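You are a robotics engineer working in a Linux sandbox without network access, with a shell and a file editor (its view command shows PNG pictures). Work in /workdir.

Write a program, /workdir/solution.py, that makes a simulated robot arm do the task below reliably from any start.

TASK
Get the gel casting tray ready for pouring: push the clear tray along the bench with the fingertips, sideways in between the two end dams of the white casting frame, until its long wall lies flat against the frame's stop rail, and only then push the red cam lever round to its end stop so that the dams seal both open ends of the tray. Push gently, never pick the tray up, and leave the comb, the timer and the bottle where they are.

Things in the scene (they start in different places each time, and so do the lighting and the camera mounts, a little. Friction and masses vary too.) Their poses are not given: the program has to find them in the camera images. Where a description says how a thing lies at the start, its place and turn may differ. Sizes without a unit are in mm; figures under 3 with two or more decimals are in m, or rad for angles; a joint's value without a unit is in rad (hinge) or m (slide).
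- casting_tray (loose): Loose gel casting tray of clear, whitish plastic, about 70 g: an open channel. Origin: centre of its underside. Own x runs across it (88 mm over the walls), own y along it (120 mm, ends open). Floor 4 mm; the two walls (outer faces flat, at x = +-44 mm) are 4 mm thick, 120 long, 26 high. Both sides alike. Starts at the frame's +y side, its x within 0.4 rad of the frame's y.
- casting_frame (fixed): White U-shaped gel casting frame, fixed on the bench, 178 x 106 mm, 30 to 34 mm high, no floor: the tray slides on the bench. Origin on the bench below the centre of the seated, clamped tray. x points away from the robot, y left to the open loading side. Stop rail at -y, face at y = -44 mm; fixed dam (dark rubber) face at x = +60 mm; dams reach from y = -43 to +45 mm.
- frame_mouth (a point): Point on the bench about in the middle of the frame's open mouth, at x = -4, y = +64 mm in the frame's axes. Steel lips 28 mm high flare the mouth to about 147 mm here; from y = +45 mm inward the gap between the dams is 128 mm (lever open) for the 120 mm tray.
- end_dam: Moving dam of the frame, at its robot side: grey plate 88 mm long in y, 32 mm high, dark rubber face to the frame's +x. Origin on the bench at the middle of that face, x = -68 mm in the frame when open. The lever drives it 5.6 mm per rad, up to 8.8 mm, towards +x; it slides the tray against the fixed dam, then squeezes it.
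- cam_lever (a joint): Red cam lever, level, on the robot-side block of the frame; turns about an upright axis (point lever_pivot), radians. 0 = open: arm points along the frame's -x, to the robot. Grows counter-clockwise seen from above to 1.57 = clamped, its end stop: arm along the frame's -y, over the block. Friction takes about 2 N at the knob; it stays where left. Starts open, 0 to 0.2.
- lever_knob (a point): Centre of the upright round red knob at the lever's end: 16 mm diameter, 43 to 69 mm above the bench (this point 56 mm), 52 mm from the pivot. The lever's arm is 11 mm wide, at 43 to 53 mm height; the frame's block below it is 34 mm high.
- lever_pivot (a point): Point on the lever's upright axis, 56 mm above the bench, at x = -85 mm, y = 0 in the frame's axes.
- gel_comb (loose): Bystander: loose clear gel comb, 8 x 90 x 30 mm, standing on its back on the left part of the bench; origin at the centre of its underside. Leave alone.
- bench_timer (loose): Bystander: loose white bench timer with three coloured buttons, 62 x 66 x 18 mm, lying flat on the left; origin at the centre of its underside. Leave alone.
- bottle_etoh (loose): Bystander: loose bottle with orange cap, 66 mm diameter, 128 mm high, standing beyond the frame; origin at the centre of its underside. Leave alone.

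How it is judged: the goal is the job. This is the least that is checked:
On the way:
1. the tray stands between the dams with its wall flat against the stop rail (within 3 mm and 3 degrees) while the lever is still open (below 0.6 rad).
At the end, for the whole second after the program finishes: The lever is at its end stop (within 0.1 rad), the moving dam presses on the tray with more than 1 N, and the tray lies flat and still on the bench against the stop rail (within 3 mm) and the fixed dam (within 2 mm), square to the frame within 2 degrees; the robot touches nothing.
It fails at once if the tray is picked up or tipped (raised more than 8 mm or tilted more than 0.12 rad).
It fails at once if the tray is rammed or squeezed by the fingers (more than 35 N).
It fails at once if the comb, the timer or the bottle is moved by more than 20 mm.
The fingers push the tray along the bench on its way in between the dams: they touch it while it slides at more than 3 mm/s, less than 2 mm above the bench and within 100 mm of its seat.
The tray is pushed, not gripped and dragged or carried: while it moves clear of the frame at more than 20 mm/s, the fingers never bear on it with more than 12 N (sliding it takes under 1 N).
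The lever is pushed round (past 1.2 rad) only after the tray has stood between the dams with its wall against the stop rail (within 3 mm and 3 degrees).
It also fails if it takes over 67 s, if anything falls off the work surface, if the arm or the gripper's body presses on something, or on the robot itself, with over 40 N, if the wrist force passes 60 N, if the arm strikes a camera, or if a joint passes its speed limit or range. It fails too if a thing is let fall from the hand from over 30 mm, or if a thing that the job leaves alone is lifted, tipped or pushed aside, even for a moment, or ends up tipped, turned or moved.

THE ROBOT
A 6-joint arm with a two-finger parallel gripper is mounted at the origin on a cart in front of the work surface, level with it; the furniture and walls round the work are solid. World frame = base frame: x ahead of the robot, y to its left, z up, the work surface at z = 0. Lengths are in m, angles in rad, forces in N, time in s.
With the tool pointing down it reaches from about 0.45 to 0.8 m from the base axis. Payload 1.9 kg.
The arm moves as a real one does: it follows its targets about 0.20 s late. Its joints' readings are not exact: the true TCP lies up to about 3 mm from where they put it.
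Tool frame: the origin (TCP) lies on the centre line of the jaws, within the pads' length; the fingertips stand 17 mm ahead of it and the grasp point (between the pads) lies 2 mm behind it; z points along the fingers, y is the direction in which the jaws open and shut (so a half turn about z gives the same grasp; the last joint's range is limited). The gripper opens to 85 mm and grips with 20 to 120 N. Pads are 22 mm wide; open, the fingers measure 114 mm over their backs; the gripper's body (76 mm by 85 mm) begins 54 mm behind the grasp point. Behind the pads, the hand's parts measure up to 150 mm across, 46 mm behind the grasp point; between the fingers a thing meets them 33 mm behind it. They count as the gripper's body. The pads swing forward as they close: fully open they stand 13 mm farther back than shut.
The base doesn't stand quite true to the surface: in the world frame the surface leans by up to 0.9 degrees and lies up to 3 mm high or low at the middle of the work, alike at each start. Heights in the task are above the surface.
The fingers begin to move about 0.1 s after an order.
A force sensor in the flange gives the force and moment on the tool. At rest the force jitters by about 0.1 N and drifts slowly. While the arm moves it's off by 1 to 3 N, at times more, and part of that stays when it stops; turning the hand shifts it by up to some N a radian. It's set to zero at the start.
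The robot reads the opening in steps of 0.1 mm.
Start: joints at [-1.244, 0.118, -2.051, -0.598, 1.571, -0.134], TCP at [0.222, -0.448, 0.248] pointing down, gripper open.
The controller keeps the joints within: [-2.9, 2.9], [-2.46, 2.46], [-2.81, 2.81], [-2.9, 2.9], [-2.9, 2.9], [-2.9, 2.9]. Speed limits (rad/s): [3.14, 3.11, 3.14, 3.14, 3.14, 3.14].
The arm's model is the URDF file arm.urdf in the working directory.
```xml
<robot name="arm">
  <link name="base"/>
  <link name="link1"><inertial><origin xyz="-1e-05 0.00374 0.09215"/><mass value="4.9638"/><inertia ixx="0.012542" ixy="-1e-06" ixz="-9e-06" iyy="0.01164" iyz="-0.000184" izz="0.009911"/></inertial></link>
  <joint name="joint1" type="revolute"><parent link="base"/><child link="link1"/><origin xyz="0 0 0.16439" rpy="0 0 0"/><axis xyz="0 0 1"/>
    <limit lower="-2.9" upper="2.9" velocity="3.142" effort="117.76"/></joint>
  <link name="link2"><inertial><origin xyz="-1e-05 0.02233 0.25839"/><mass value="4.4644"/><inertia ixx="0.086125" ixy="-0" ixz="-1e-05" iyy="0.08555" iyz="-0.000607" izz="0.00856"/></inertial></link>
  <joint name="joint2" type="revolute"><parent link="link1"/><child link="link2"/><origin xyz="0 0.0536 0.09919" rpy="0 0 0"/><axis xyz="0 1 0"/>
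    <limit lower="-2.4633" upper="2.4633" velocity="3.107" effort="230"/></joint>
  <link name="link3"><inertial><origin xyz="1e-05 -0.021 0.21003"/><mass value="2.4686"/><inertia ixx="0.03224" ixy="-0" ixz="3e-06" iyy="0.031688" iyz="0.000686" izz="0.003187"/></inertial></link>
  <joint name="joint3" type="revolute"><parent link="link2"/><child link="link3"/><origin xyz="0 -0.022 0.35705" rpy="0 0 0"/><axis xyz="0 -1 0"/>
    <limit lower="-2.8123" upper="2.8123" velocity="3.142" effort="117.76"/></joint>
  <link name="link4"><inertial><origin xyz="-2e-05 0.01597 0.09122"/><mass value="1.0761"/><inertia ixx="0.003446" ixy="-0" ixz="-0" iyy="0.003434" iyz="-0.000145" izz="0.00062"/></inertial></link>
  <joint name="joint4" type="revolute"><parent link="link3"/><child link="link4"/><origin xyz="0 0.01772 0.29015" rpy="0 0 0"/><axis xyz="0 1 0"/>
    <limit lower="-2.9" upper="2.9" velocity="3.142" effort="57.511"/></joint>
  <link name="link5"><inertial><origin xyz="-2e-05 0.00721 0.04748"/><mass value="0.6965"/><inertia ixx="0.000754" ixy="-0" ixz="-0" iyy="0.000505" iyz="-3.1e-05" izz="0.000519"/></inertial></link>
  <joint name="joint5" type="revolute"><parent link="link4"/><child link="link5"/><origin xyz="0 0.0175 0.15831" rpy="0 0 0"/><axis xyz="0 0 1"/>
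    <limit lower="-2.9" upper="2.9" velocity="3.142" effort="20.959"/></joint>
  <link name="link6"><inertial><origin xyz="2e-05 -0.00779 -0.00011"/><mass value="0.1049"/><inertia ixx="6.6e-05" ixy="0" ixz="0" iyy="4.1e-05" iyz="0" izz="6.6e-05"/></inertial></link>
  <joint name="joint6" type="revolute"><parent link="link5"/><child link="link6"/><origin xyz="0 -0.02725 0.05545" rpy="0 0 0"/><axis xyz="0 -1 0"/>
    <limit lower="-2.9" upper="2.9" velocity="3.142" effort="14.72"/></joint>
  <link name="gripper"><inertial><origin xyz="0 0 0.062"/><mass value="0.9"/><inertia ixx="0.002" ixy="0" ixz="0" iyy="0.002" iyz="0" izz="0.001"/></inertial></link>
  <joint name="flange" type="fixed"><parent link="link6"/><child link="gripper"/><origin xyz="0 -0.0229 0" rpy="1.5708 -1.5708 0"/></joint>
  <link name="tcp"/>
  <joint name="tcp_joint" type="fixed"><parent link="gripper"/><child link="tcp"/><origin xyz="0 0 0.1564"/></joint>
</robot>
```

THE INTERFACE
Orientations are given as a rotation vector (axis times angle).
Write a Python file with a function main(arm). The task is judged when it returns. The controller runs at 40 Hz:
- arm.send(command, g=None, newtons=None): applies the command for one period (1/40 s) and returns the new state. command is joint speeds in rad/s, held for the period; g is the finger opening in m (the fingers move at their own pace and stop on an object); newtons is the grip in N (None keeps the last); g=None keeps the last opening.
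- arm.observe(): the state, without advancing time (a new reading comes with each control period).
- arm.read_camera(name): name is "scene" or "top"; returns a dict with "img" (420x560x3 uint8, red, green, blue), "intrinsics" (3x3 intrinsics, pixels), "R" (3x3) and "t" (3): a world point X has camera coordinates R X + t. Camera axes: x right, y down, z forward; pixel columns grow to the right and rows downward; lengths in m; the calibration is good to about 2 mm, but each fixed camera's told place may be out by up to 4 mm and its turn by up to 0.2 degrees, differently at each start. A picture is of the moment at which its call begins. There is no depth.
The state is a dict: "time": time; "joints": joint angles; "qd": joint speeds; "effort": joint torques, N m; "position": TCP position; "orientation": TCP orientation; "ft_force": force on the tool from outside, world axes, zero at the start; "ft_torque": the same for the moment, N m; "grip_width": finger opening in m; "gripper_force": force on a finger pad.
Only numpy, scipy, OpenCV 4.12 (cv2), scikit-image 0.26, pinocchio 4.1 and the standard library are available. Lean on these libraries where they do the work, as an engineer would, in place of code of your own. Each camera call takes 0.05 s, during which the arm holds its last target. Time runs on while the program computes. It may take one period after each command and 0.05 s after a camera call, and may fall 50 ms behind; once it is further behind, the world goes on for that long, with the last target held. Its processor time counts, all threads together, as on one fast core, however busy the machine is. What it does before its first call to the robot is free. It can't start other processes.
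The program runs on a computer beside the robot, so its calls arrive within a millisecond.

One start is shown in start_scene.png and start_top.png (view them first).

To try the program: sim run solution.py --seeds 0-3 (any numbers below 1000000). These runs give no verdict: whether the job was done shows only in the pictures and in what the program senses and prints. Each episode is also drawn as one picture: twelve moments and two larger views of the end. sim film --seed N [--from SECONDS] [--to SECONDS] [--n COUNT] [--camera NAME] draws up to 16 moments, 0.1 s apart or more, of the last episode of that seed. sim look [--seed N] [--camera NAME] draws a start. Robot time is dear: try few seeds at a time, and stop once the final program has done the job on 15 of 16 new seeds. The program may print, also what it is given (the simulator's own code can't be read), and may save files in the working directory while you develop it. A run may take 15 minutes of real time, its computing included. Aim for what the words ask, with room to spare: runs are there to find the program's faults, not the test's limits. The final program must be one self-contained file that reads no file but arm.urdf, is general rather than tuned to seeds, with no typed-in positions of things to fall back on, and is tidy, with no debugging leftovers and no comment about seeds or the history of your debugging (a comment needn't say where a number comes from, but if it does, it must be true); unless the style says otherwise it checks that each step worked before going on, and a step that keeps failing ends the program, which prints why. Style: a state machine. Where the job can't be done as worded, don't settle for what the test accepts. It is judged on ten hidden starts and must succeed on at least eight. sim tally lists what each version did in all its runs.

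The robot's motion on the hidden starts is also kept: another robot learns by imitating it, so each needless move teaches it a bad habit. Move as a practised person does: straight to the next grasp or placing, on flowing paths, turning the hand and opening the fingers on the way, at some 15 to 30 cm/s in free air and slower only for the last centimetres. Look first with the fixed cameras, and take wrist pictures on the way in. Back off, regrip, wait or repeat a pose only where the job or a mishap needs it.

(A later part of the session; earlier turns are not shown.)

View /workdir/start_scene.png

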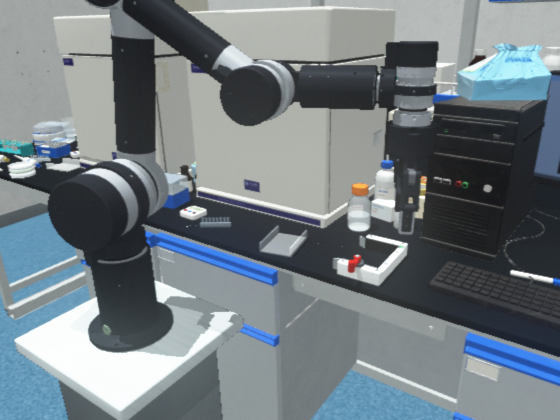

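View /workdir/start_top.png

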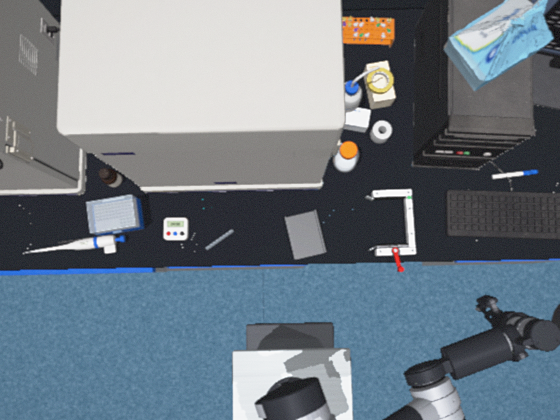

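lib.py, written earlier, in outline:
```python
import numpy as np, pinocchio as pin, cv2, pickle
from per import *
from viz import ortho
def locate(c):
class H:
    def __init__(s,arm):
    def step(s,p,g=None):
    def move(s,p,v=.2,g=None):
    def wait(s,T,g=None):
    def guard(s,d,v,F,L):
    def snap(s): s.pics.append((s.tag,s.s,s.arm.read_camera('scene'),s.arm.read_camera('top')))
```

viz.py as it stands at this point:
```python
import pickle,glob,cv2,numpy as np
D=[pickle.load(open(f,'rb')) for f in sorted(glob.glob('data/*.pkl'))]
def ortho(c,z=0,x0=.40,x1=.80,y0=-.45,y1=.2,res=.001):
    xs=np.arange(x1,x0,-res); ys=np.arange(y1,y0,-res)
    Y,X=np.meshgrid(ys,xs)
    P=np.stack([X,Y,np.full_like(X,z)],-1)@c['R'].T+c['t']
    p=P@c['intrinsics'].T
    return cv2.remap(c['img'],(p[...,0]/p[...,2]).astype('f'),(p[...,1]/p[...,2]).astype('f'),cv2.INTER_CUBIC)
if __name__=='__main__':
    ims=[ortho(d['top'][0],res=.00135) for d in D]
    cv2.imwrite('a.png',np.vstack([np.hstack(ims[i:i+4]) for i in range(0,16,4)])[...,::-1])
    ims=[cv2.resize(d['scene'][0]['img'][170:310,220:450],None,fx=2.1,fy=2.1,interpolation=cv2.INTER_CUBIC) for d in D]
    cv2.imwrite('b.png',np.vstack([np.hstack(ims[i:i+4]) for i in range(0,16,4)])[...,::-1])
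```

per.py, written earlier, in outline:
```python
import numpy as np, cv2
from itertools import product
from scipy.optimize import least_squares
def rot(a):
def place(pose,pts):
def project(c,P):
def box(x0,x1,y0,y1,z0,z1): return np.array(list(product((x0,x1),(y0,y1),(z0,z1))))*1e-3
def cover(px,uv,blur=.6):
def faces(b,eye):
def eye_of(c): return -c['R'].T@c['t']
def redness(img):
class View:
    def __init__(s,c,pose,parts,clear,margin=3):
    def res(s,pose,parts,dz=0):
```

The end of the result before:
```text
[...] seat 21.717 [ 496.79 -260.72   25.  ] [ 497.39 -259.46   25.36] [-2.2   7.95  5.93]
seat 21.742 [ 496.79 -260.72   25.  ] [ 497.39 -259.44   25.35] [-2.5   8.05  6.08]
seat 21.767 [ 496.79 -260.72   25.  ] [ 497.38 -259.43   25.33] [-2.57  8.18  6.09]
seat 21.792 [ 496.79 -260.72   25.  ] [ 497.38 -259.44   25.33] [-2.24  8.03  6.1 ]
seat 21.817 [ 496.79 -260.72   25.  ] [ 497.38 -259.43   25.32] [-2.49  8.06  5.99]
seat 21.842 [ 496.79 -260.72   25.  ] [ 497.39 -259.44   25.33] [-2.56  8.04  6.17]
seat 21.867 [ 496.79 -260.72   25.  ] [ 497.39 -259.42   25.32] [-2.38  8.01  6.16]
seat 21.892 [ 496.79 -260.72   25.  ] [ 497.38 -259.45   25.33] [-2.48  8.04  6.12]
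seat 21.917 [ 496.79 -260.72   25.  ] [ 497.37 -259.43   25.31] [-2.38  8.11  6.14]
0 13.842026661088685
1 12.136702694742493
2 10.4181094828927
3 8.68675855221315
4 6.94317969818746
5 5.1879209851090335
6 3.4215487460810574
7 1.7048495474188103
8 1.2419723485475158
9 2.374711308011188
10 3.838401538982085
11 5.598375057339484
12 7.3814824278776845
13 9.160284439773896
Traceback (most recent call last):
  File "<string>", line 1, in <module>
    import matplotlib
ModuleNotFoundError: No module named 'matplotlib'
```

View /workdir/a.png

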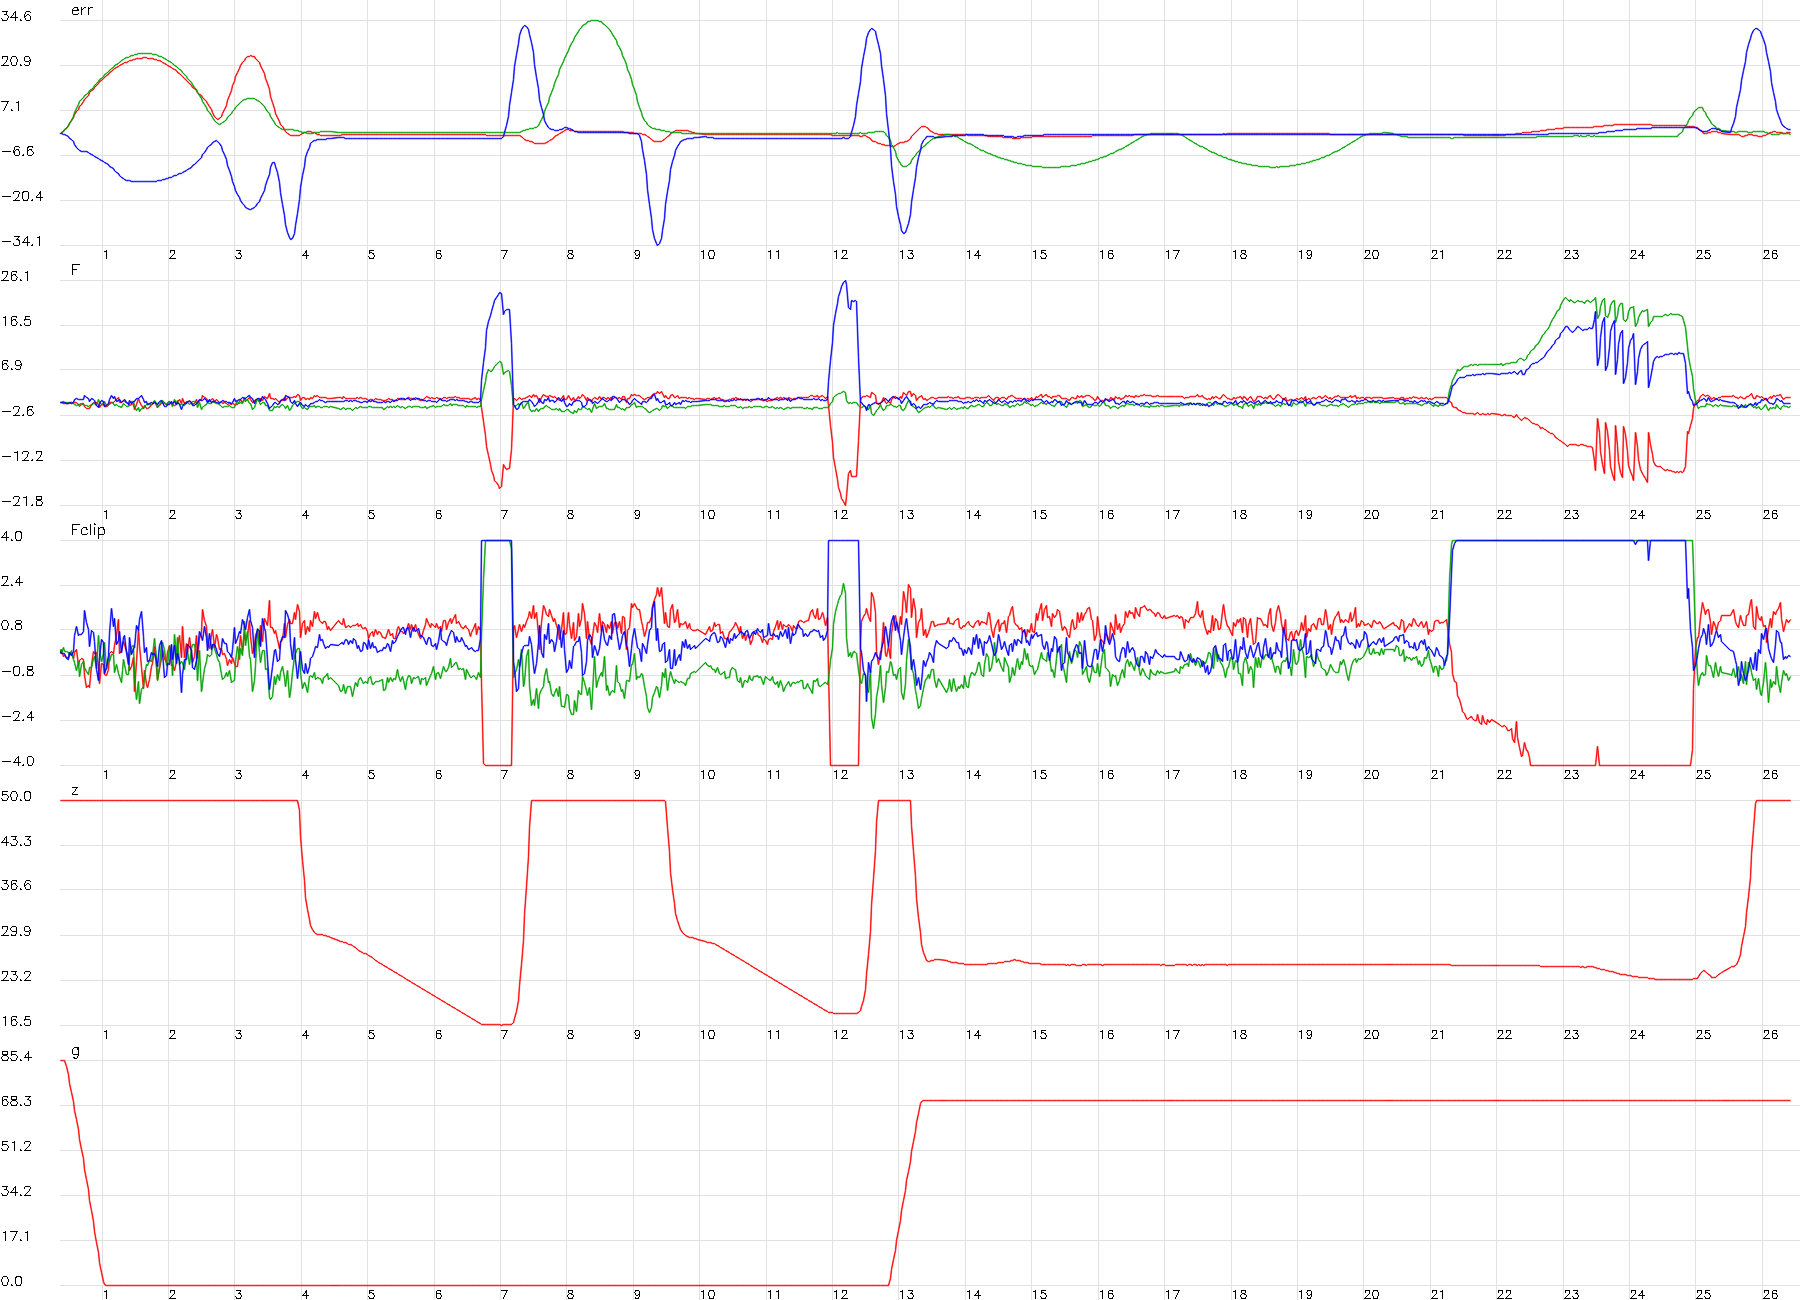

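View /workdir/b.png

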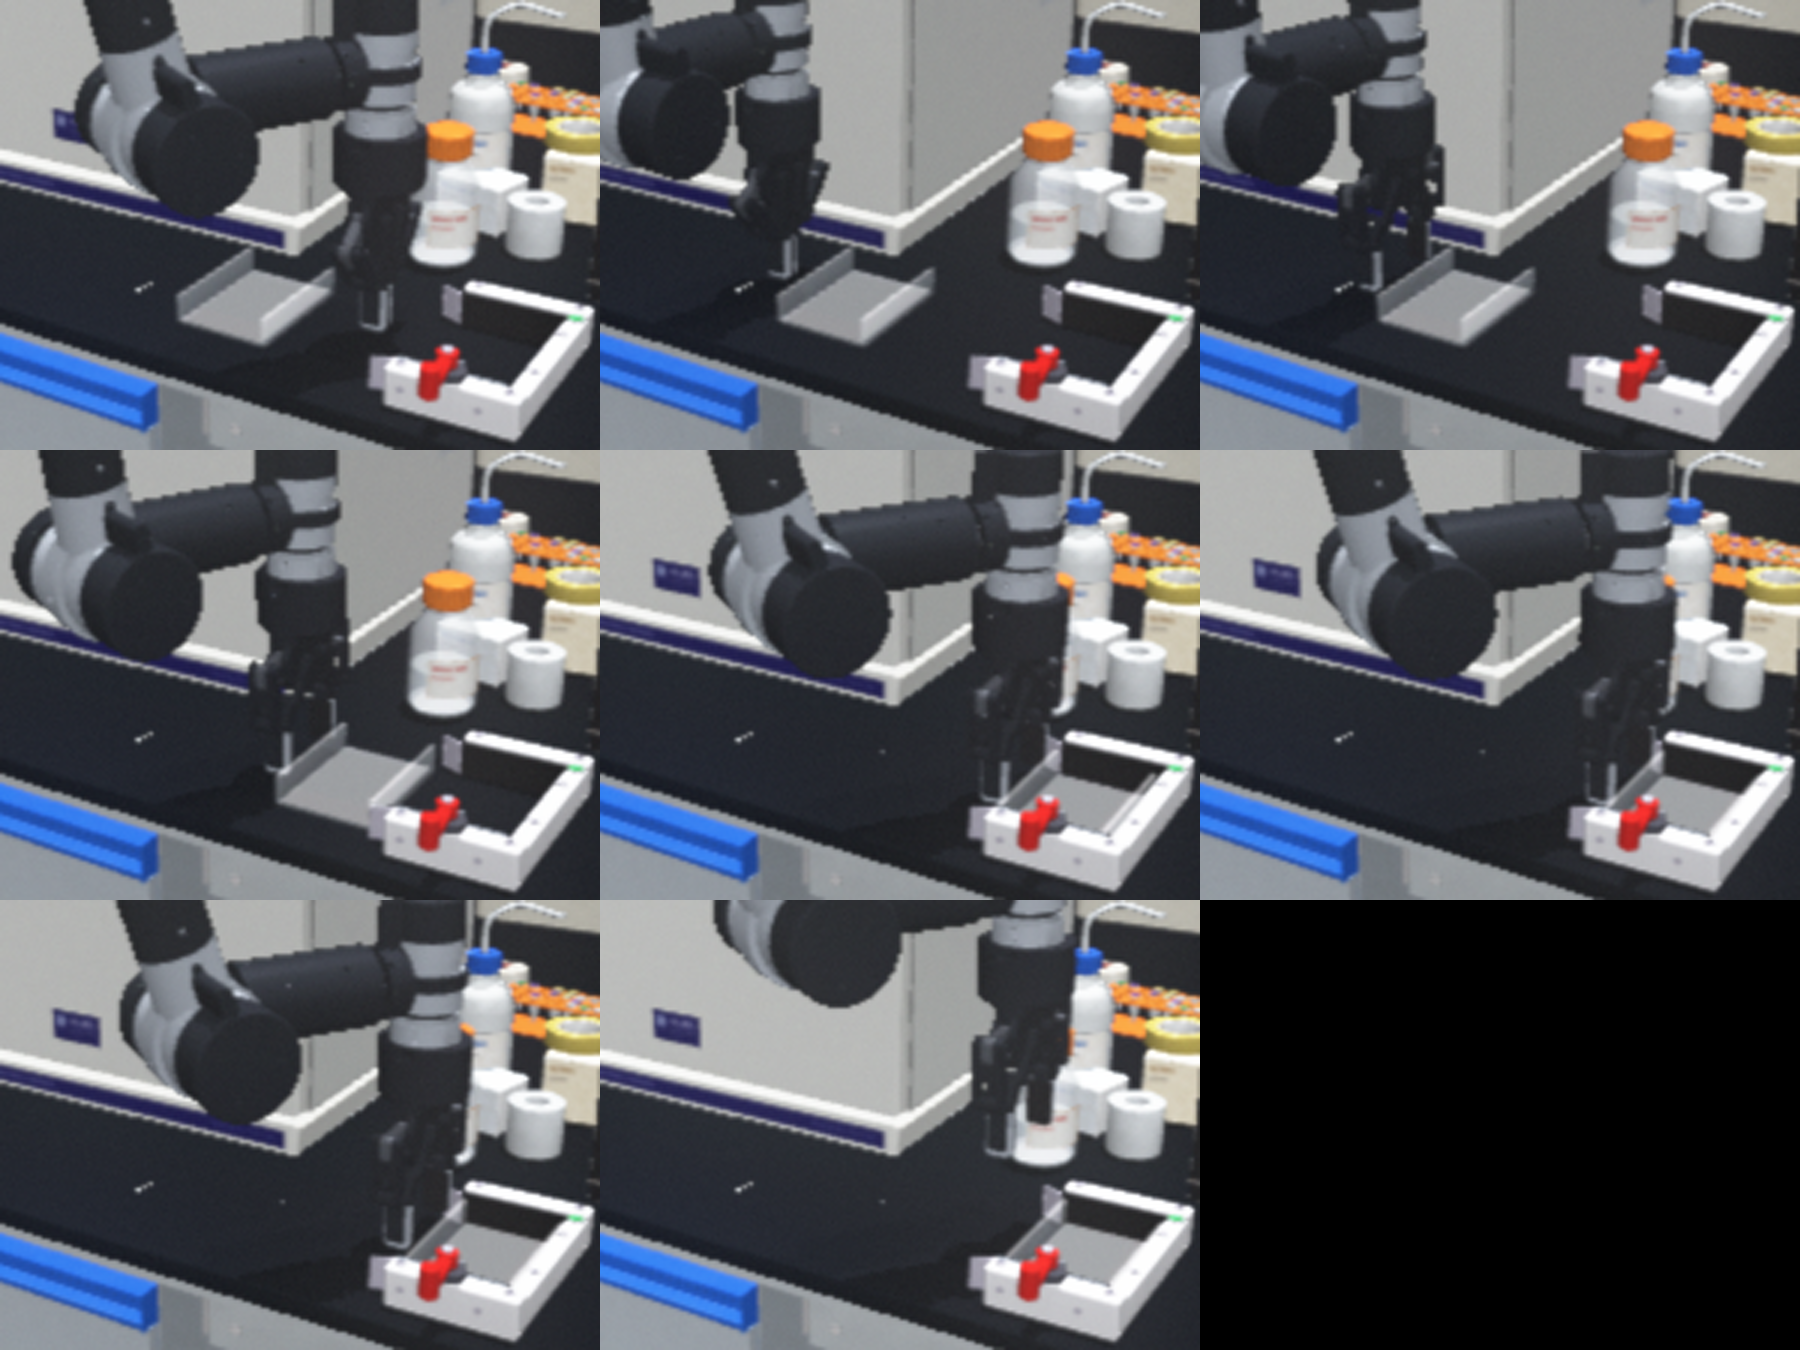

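```bash
cd /workdir; cat > e2.py <<'E'
import sys; sys.path.insert(0,'/workdir')
from lib import *
np.set_printoptions(precision=2,suppress=True)
def main(arm):
    h=H(arm); h.snap(); f,t=locate(h.pics[0][3]); print(f*1e3,t*1e3)
    W=lambda pose,x,y,z,a=0: np.r_[place(pose,[x,y,0])[:2],z,pose[2]+a]
    loc=lambda: np.r_[(h.s['position'][:2]-f[:2])@rot(f[2]),h.s['position'][2]]*1e3
    h.move([.42,-.33,.12,-1.3],.3,g=0.0); d=np.r_[rot(f[2])@[0,-1],0]
    h.move(W(f,0,-.01,.07,-np.pi/2))
    for a,z in ((-np.pi/2,.028),(0,.028),(0,.04)):
        h.move(W(f,0,-.015,z,a)); h.move(W(f,0,-.022,z,a)); h.wait(.2); print(h.guard(d,.008,2,.025),a,loc()); h.move(W(f,0,-.015,z,a))
    h.move(W(f,0,0,.09,-.5),g=.08); h.move(W(t,-.08,0,.07),.25)
    h.move(W(t,-.08,0,.018,-.4)); h.wait(.3); h.snap(); p=h.p.copy()
    for k in range(1,6):
        h.move(p+np.r_[rot(t[2])@[.015*k,0],0,0],.05); h.wait(.2); h.snap()
    h.save('e2.pk',f=f,t=t)
E
sim run e2.py --seeds 1
cat > a2.py <<'E'
from lib import *
np.set_printoptions(precision=2,suppress=True)
E=pickle.load(open('e2.pk','rb')); t=E['t']; t0=None
for tag,s,sc,tp in E['pics']:
    for _ in range(4):
        w=View(sc,t,TRAY,True); t=least_squares(lambda p:w.res(p,TRAY),t,loss='soft_l1',f_scale=10,x_scale=[1e-3,1e-3,1e-2]).x
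    if t0 is None: t0=t
    print((s['position'][:2]-E['t'][:2])@rot(E['t'][2])*1e3,(t[:2]-t0[:2])@rot(t0[2])*1e3,round(t[2]-t0[2],3))
ims=[cv2.resize(p[2]['img'][150:300,200:400],None,fx=3,fy=3,interpolation=cv2.INTER_CUBIC) for p in E['pics'][1:]]
cv2.imwrite('b.png',np.vstack([np.hstack(ims[i:i+3]) for i in (0,3)])[...,::-1])
E
python3 a2.py
```

View /workdir/b.png

```text
seed 1: ran (23.35 s, 0.25 s of it while the program computed)
  peaks (forces smoothed over 0.04 s; joint_speed as a share of its limit): {'wrist_N': 13.16, 'joint_speed': 0.49}
  printed:
    [ 516.79 -249.3   144.53] [  482.77   -94.82 -1794.13]
    True -1.5707963267948966 [  0.33 -36.96  28.43]
    True 0 [  0.3  -34.44  28.44]
    True 0 [  0.29 -41.35  40.5 ]
seed 1 drawn, picture: /workdir/pics/film_18_1.png
1 run
[ 401.73 -175.88] [0. 0.] 0.0
[-79.71  -0.67] [0.07 0.04] 0.001
[-66.21   0.98] [ 3.38 -1.69] -0.021
[-50.65   0.28] [15.03 -7.  ] -0.13
[-35.66   0.17] [ 24.74 -11.76] -0.254
[-20.65   0.37] [ 33.96 -15.95] -0.4
[-5.62  0.42] [ 48.66 -16.77] -0.423
```

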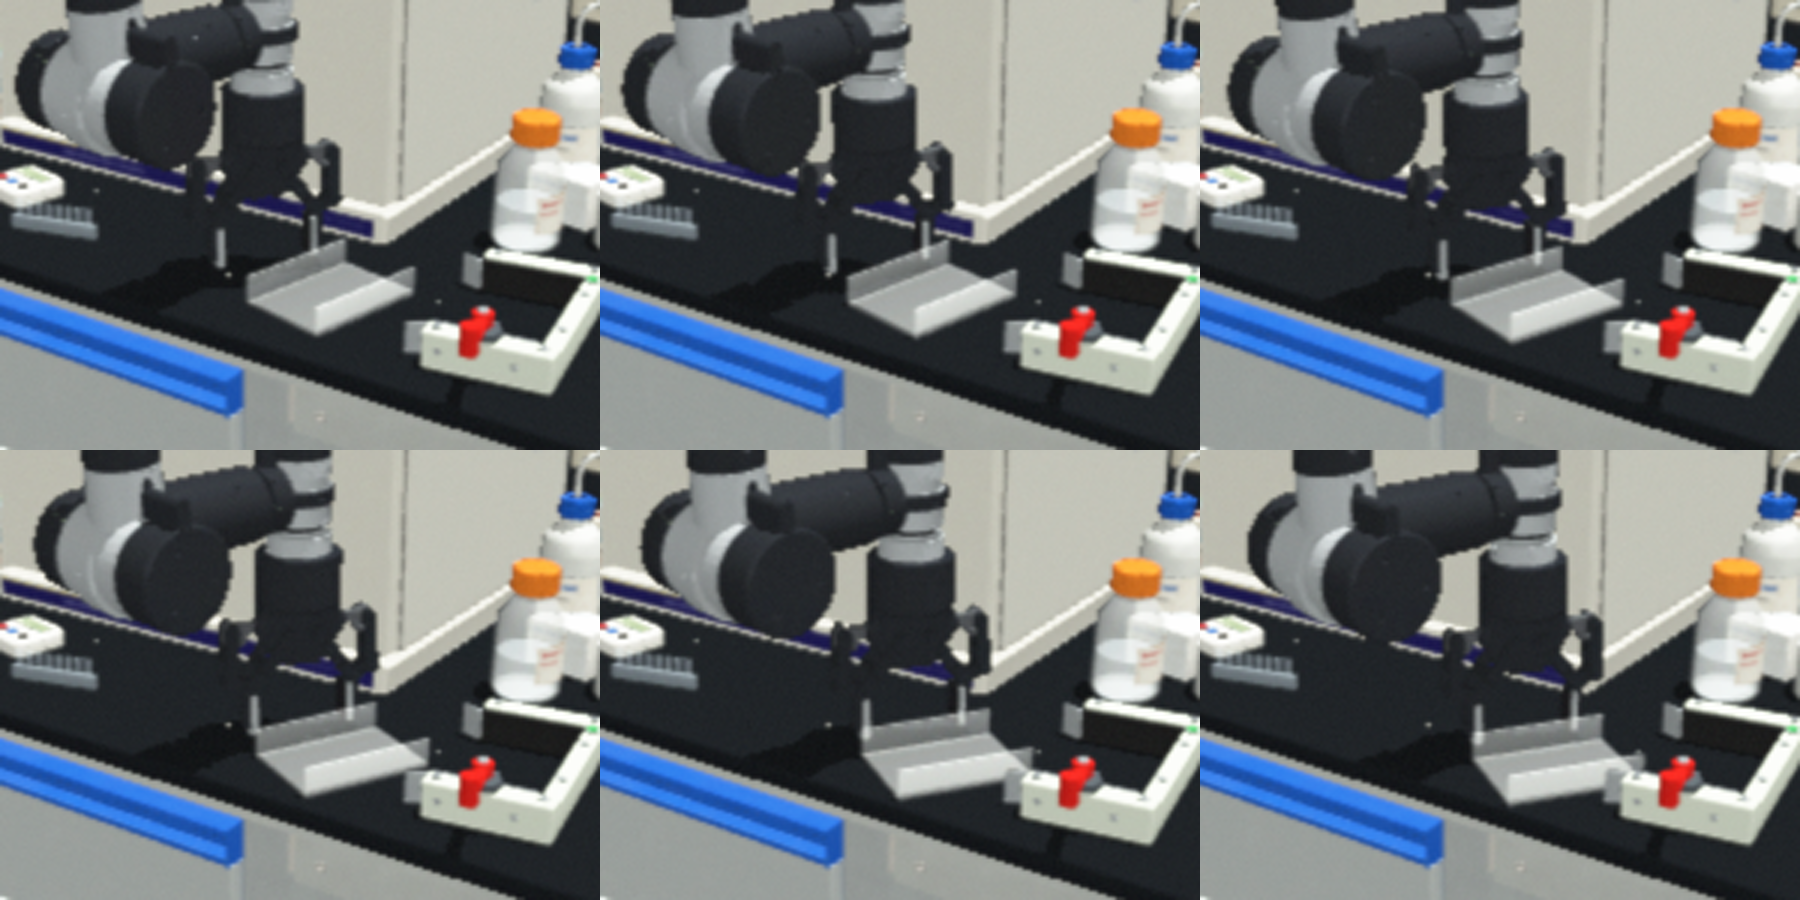

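```bash
cd /workdir; cat > v9.py <<'E'
from viz import *
from per import *
def plane(c,o,a,b,n,m,res):
    U,V=np.meshgrid(np.arange(n)*res,np.arange(m)*res); P=o+U[...,None]*a+V[...,None]*b
    p=project(c,P).astype('f'); return cv2.remap(c['img'],p[...,0],p[...,1],cv2.INTER_CUBIC).astype('f')
A=np.array
t=np.mean([plane(d['top'][0],A([.72,.05,0]),A([0,-1,0]),A([-1,0,0]),700,500,.0004) for d in D],0)
s=np.mean([plane(d['scene'][0],A([.72,.05,0]),A([0,-1,0]),A([-1,0,0]),700,500,.0004) for d in D],0)
for im in (t,s):
    for k in range(0,700,50): cv2.line(im,(k,0),(k,500),(0,110,110)); cv2.line(im,(0,k),(700,k),(0,110,110))
r=[np.hstack([t,s])]
r.append(np.hstack([np.mean([plane(d[n][0],A([.603,.1,.55]),A([0,-1,0]),A([0,0,-1]),700,600,.001) for d in D],0) for n in ('top','scene')]))
for k in range(0,1400,50): cv2.line(r[1],(k,0),(k,600),(0,110,110)); cv2.line(r[1],(0,k),(1400,k),(0,110,110))
cv2.imwrite('a.png',np.vstack(r).clip(0,255).astype('u1')[...,::-1])
E
python3 v9.py
```

View /workdir/a.png

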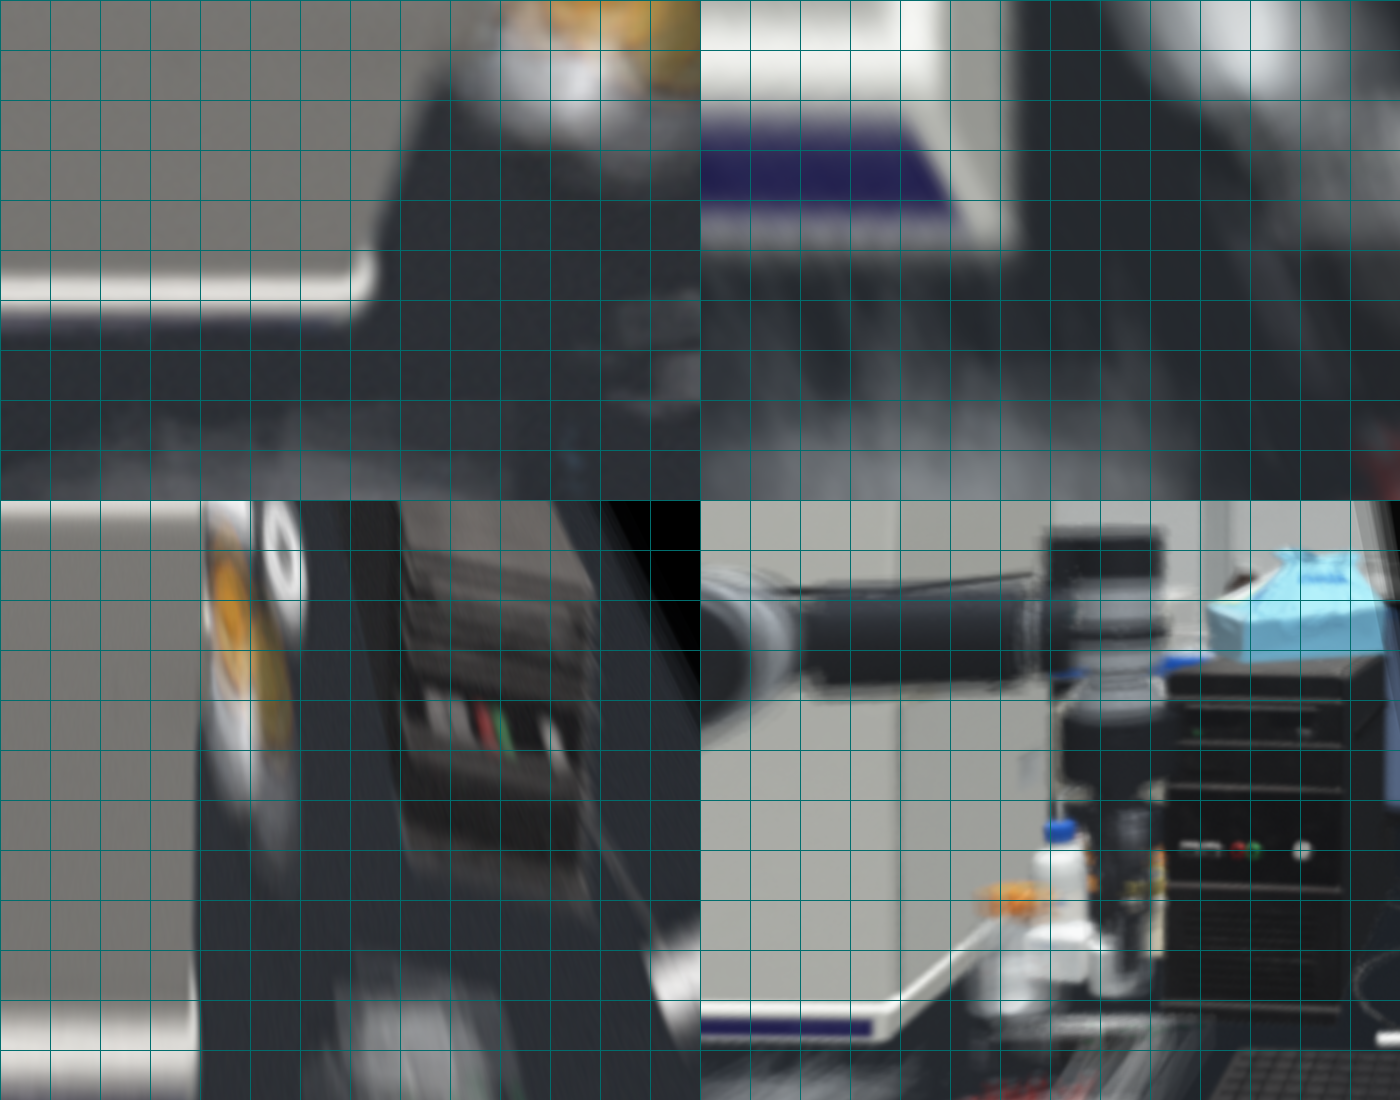

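```bash
cd /workdir; cat > solution.py <<'E'
"""Push the gel casting tray into its frame, then clamp it with the cam lever.

States:  LOCATE -> [LINE_UP] -> PUSH_IN -> CLAMP -> DONE

The tray is pushed with the sides of two spread fingertips. While the push stays within the
fingers' friction cone and span, the tray moves as if fixed to the hand and can be steered.

A pose is (x, y, turn). Unless a name says otherwise it is in the frame's axes; the tray's pose
is zero when it is seated. A hand pose is (x, y, fingertip height, turn, finger opening).
"""
from collections import deque
from itertools import product

import cv2
import numpy as np
import pinocchio as pin
from scipy import ndimage, optimize

MM = 1e-3
DT = 1 / 40
QUARTER = np.pi / 2


def box(x0, x1, y0, y1, z0, z1):
    """The corners, in m, of a box whose bounds are given in mm."""
    return np.array(list(product((x0, x1), (y0, y1), (z0, z1)))) * MM


# Things. The solid parts are listed from back to front, as the cameras see them.
TRAY_HALF = np.array([60, 44]) * MM
TRAY_GYRATION = 55 * MM             # ratio of the bench's friction moment to its friction force
TRAY_PARTS = [box(-60, 60, -44, 44, 0, 4), box(-60, 60, 40, 44, 0, 26), box(-60, 60, -44, -40, 0, 26)]
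FRAME_BARS = [box(65, 83, -60, 46, 0, 34), box(-79, 67, -60, -44, 0, 30), box(-95, -77, -60, 46, 0, 34)]
FRAME_PARTS = [FRAME_BARS[0], box(60, 65, -43, 45, 0, 32), box(-77, -68, -43, 45, 0, 32), *FRAME_BARS[1:]]
FRAME_FITTINGS = [box(60, 73, 45, 66, 0, 28), box(-81, -68, 45, 66, 0, 28), box(-99, -71, -15, 13, 34, 58)]
LANE_X = -4 * MM                    # middle of the gap between the open dams
LIP_Y = 66 * MM                     # tips of the lips
GATE_Y = LIP_Y + TRAY_HALF[1]       # the tray must be straight and in lane by here
PIVOT = np.array([-85, 0]) * MM
LEVER_LENGTH, KNOB_RADIUS, LEVER_STOP = 52 * MM, 8 * MM, 1.57

# Hand.
PAD_HALF_WIDTH, PAD_THICKNESS = 11 * MM, 6.5 * MM
KNUCKLE_HALF = np.array([71, 14]) * MM
SPREAD, NEARLY_SHUT = 73 * MM, 4 * MM           # spread, the pads meet the ends of both walls
PUSH_HEIGHT, HOP_HEIGHT, KNOB_HEIGHT = 9 * MM, 50 * MM, 51 * MM
STANDOFF = 13 * MM                  # gap left for the errors of cameras and arm
FEEL_ZONE = 8 * MM                  # a stop is felt for within this of where it was seen
FREE_SPEED, NEAR_SPEED, PUSH_SPEED, TOUCH_SPEED, FEEL_SPEED = 0.28, 0.15, 0.09, 0.045, 0.012
ACCELERATION = 0.6
TRAY_FORCE, LEVER_FORCE, FREE_FORCE = 4.5, 8.0, 12.0    # rises in force that end a move
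MAX_DRIFT = 0.5                     # sideways over forward motion that the pads' friction holds
ATTEMPTS = 3


class Failure(Exception):
    """The job cannot go on."""


def turned(xy, angle):
    """Points turned about the origin; points and angles broadcast."""
    xy = np.asarray(xy, float)
    z = (xy[..., 0] + 1j * xy[..., 1]) * np.exp(1j * np.asarray(angle))
    return np.stack([z.real, z.imag], -1)


def place(pose, points):
    """Points (x, y, ...) given in the axes of a thing, in the axes in which it has this pose."""
    points = np.array(points, float)
    points[..., :2] = turned(points[..., :2], pose[2]) + pose[:2]
    return points


def compose(base, pose):
    return np.r_[place(base, pose[:2]), base[2] + pose[2]]


def relative(base, pose):
    return np.r_[turned(pose[:2] - base[:2], -base[2]), pose[2] - base[2]]


# ---------------------------------------------------------------------------------------------
# Vision

class Picture:
    """One calibrated picture. Poses and points are in world axes."""

    MAP_CORNER, MAP_SHAPE, MAP_STEP = np.array([0.25, -0.6]), (200, 330), 3 * MM    # the arm's reach

    def __init__(self, shot):
        self.rgb = shot["img"].astype(np.float32)
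        self.K, self.R, self.t = (np.asarray(shot[key]) for key in ("intrinsics", "R", "t"))
        self.eye = -self.R.T @ self.t

    def project(self, points):
        p = (points @ self.R.T + self.t) @ self.K.T
        return p[..., :2] / p[..., 2:]

    @classmethod
    def map_cells(cls, xy):
        return (xy - cls.MAP_CORNER) / cls.MAP_STEP

    def plan_view(self, height):
        """Whiteness of the level plane at this height; rows run along x, columns along y."""
        xy = self.MAP_CORNER + np.moveaxis(np.indices(self.MAP_SHAPE), 0, -1) * self.MAP_STEP
        uv = self.project(np.dstack([xy, np.full(self.MAP_SHAPE, height)])).astype(np.float32)
        return cv2.remap(self.rgb.min(2), uv, None, cv2.INTER_LINEAR)

    def mask(self, solids, margin):
        """The pixels that convex solids cover, grown by a margin in pixels."""
        mask = np.zeros(self.rgb.shape[:2], np.uint8)
        for solid in solids:
            cv2.fillConvexPoly(mask, cv2.convexHull(np.rint(self.project(solid)).astype(np.int32)), 1)
        return cv2.dilate(mask, np.ones((2 * margin + 1,) * 2, np.uint8)) > 0

    def coverage(self, pixels, solid):
        """How much of each pixel a convex solid covers, with the lens's blur."""
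        uv = self.project(solid)
        outline = uv[cv2.convexHull(uv.astype(np.float32), returnPoints=False)[:, 0]]
        inward = turned(np.roll(outline, -1, 0) - outline, QUARTER)
        inward /= np.linalg.norm(inward, axis=1, keepdims=True)
        depth = inward @ pixels.T - np.sum(inward * outline, 1, keepdims=True)
        return 0.5 + 0.5 * np.tanh(depth.min(0) / 0.7)

    def search(self, parts, height, turns):
        """Rough pose and match (at most 1) of a bright thing on the dark bench."""
        view = self.plan_view(height)
        half = int(max(np.hypot(*part[:, :2].T).max() for part in parts) / self.MAP_STEP) + 5
        found = []
        for turn in turns:
            shape = np.zeros((2 * half + 1,) * 2, np.uint8)
            for part in parts:
                cells = half + turned(part[:, :2], turn)[:, ::-1] / self.MAP_STEP
                cv2.fillConvexPoly(shape, cv2.convexHull(np.rint(16 * cells).astype(np.int32)), 255, shift=4)
            surround = cv2.dilate(shape, np.ones((9, 9), np.uint8))
            match = cv2.matchTemplate(view, shape.astype(np.float32), cv2.TM_CCOEFF_NORMED, mask=surround)
            _, best, _, (column, row) = cv2.minMaxLoc(np.nan_to_num(match, posinf=0, neginf=0))
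            found.append((best, *(self.MAP_CORNER + np.add((row, column), half) * self.MAP_STEP), turn))
        match, *pose = max(found)
        return np.array(pose), match

    def fit(self, pose, parts, draw, hidden):
        """Pose at which a drawing of the thing best explains the picture, and the share explained.

        draw(pixels, pose) gives layers, whose brightnesses are fitted along with the pose."""
        coloured = cv2.dilate(cv2.absdiff(self.rgb[..., 0], self.rgb[..., 1]), np.ones((3, 3))) > 45
        usable = ~(coloured | self.mask(hidden, 1))
        unit = np.array([MM, MM, 0.01])
        for _ in range(2):
            rows, columns = np.nonzero(self.mask([place(pose, part) for part in parts], 3) & usable)
            if len(rows) < 100:
                return pose, 0.0
            pixels, grey = np.c_[columns, rows].astype(float), self.rgb[rows, columns].mean(1)

            def misfit(shift):
                layers = np.array(draw(pixels, pose + shift * unit))
                shades = np.linalg.solve(layers @ layers.T + 1e-3 * np.eye(len(layers)), layers @ grey)
                return np.r_[shades @ layers - grey, 3 * shift]

            result = optimize.least_squares(misfit, np.zeros(3), loss="soft_l1", f_scale=15, ftol=1e-3,
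                                            x_scale=3, max_nfev=12)
            pose = pose + result.x * unit
        return pose, 1 - result.fun.var() / grey.var()

    def fit_tray(self, guess, hidden=()):
        def draw(pixels, pose):
            floor, *walls = (self.coverage(pixels, place(pose, part)) for part in TRAY_PARTS)
            return [np.ones_like(floor), floor, *walls, *(floor * wall for wall in walls)]

        return self.fit(guess, TRAY_PARTS, draw, hidden)

    def fit_frame(self, guess):
        solids = []
        for part in FRAME_PARTS:
            low, high = part.min(0), part.max(0)
            facing_y = high[1] if relative(guess, self.eye)[1] > high[1] else low[1]
            solids += [part, part[part[:, 1] == facing_y], part[part[:, 2] == high[2]]]

        def draw(pixels, pose):
            layers = np.ones((len(solids) + 1, len(pixels)))
            for i, solid in enumerate(solids, 1):
                layers[i] = self.coverage(pixels, place(pose, solid))
                layers[:i] *= 1 - layers[i]
            return layers

        return self.fit(guess, FRAME_PARTS, draw, [place(guess, part) for part in FRAME_FITTINGS])

    def fit_lever(self, frame):
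        """Angle of the red lever on a frame with this pose, and the match (at most 1)."""
        ring = turned([KNOB_RADIUS, 0], np.arange(8) * np.pi / 4)
        post = np.vstack([np.c_[ring, np.full(8, z)] for z in (43 * MM, 69 * MM)])
        parts = [post - [LEVER_LENGTH, 0, 0], box(-52, 8, -5.5, 5.5, 43, 53)]
        swept = place(compose(frame, np.r_[PIVOT, 0]), box(-65, 15, -65, 15, 43, 69))
        rows, columns = np.nonzero(self.mask([swept], 2))
        pixels, (red, green, blue) = np.c_[columns, rows], self.rgb[rows, columns].T
        redness = np.clip((red - np.maximum(green, blue)) / (red + 30), 0, None)

        def match(angle):
            lever = compose(frame, np.r_[PIVOT, angle])
            drawn = np.max([self.coverage(pixels, place(lever, part)) for part in parts], 0)
            return drawn @ redness / (np.linalg.norm(drawn) * np.linalg.norm(redness) + 1e-9)

        return max((match(angle), angle) for angle in np.arange(-0.1, LEVER_STOP + 0.25, 0.02))[::-1]


class Survey:
    """What the fixed cameras tell of the bench.

    The top camera gives the layout. The scene camera, which still sees the tray and the lever
    when the arm hides them from above, tells later how they have moved."""

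    def __init__(self, arm):
        self.arm = arm
        top, scene = Picture(arm.read_camera("top")), Picture(arm.read_camera("scene"))

        frame, match = top.search(FRAME_BARS, 32 * MM, np.arange(-0.4, 0.41, 0.1))
        frame, explained = top.fit_frame(frame)
        if match < 0.65 or explained < 0.8:
            raise Failure("the casting frame is not to be seen")
        tray, match = top.search(TRAY_PARTS, 4 * MM, frame[2] + np.arange(-0.6, 0.61, 0.15))
        tray, explained = top.fit_tray(tray)
        self.tray_start = relative(frame, tray)
        if match < 0.75 or explained < 0.8 or self.tray_start[1] < GATE_Y:
            raise Failure("the tray is not to be seen in front of the frame's mouth")
        self.frame_in_top = frame

        view = top.plan_view(0)
        taken = view > np.median(view[self.footprint(tray, 120 * MM)]) + 50
        taken &= ~(self.footprint(tray, 85 * MM) & ~self.beyond(tray, taken))
        self.room = ndimage.distance_transform_edt(~ndimage.binary_opening(taken, np.ones((3, 3)))) * Picture.MAP_STEP
E
echo
```

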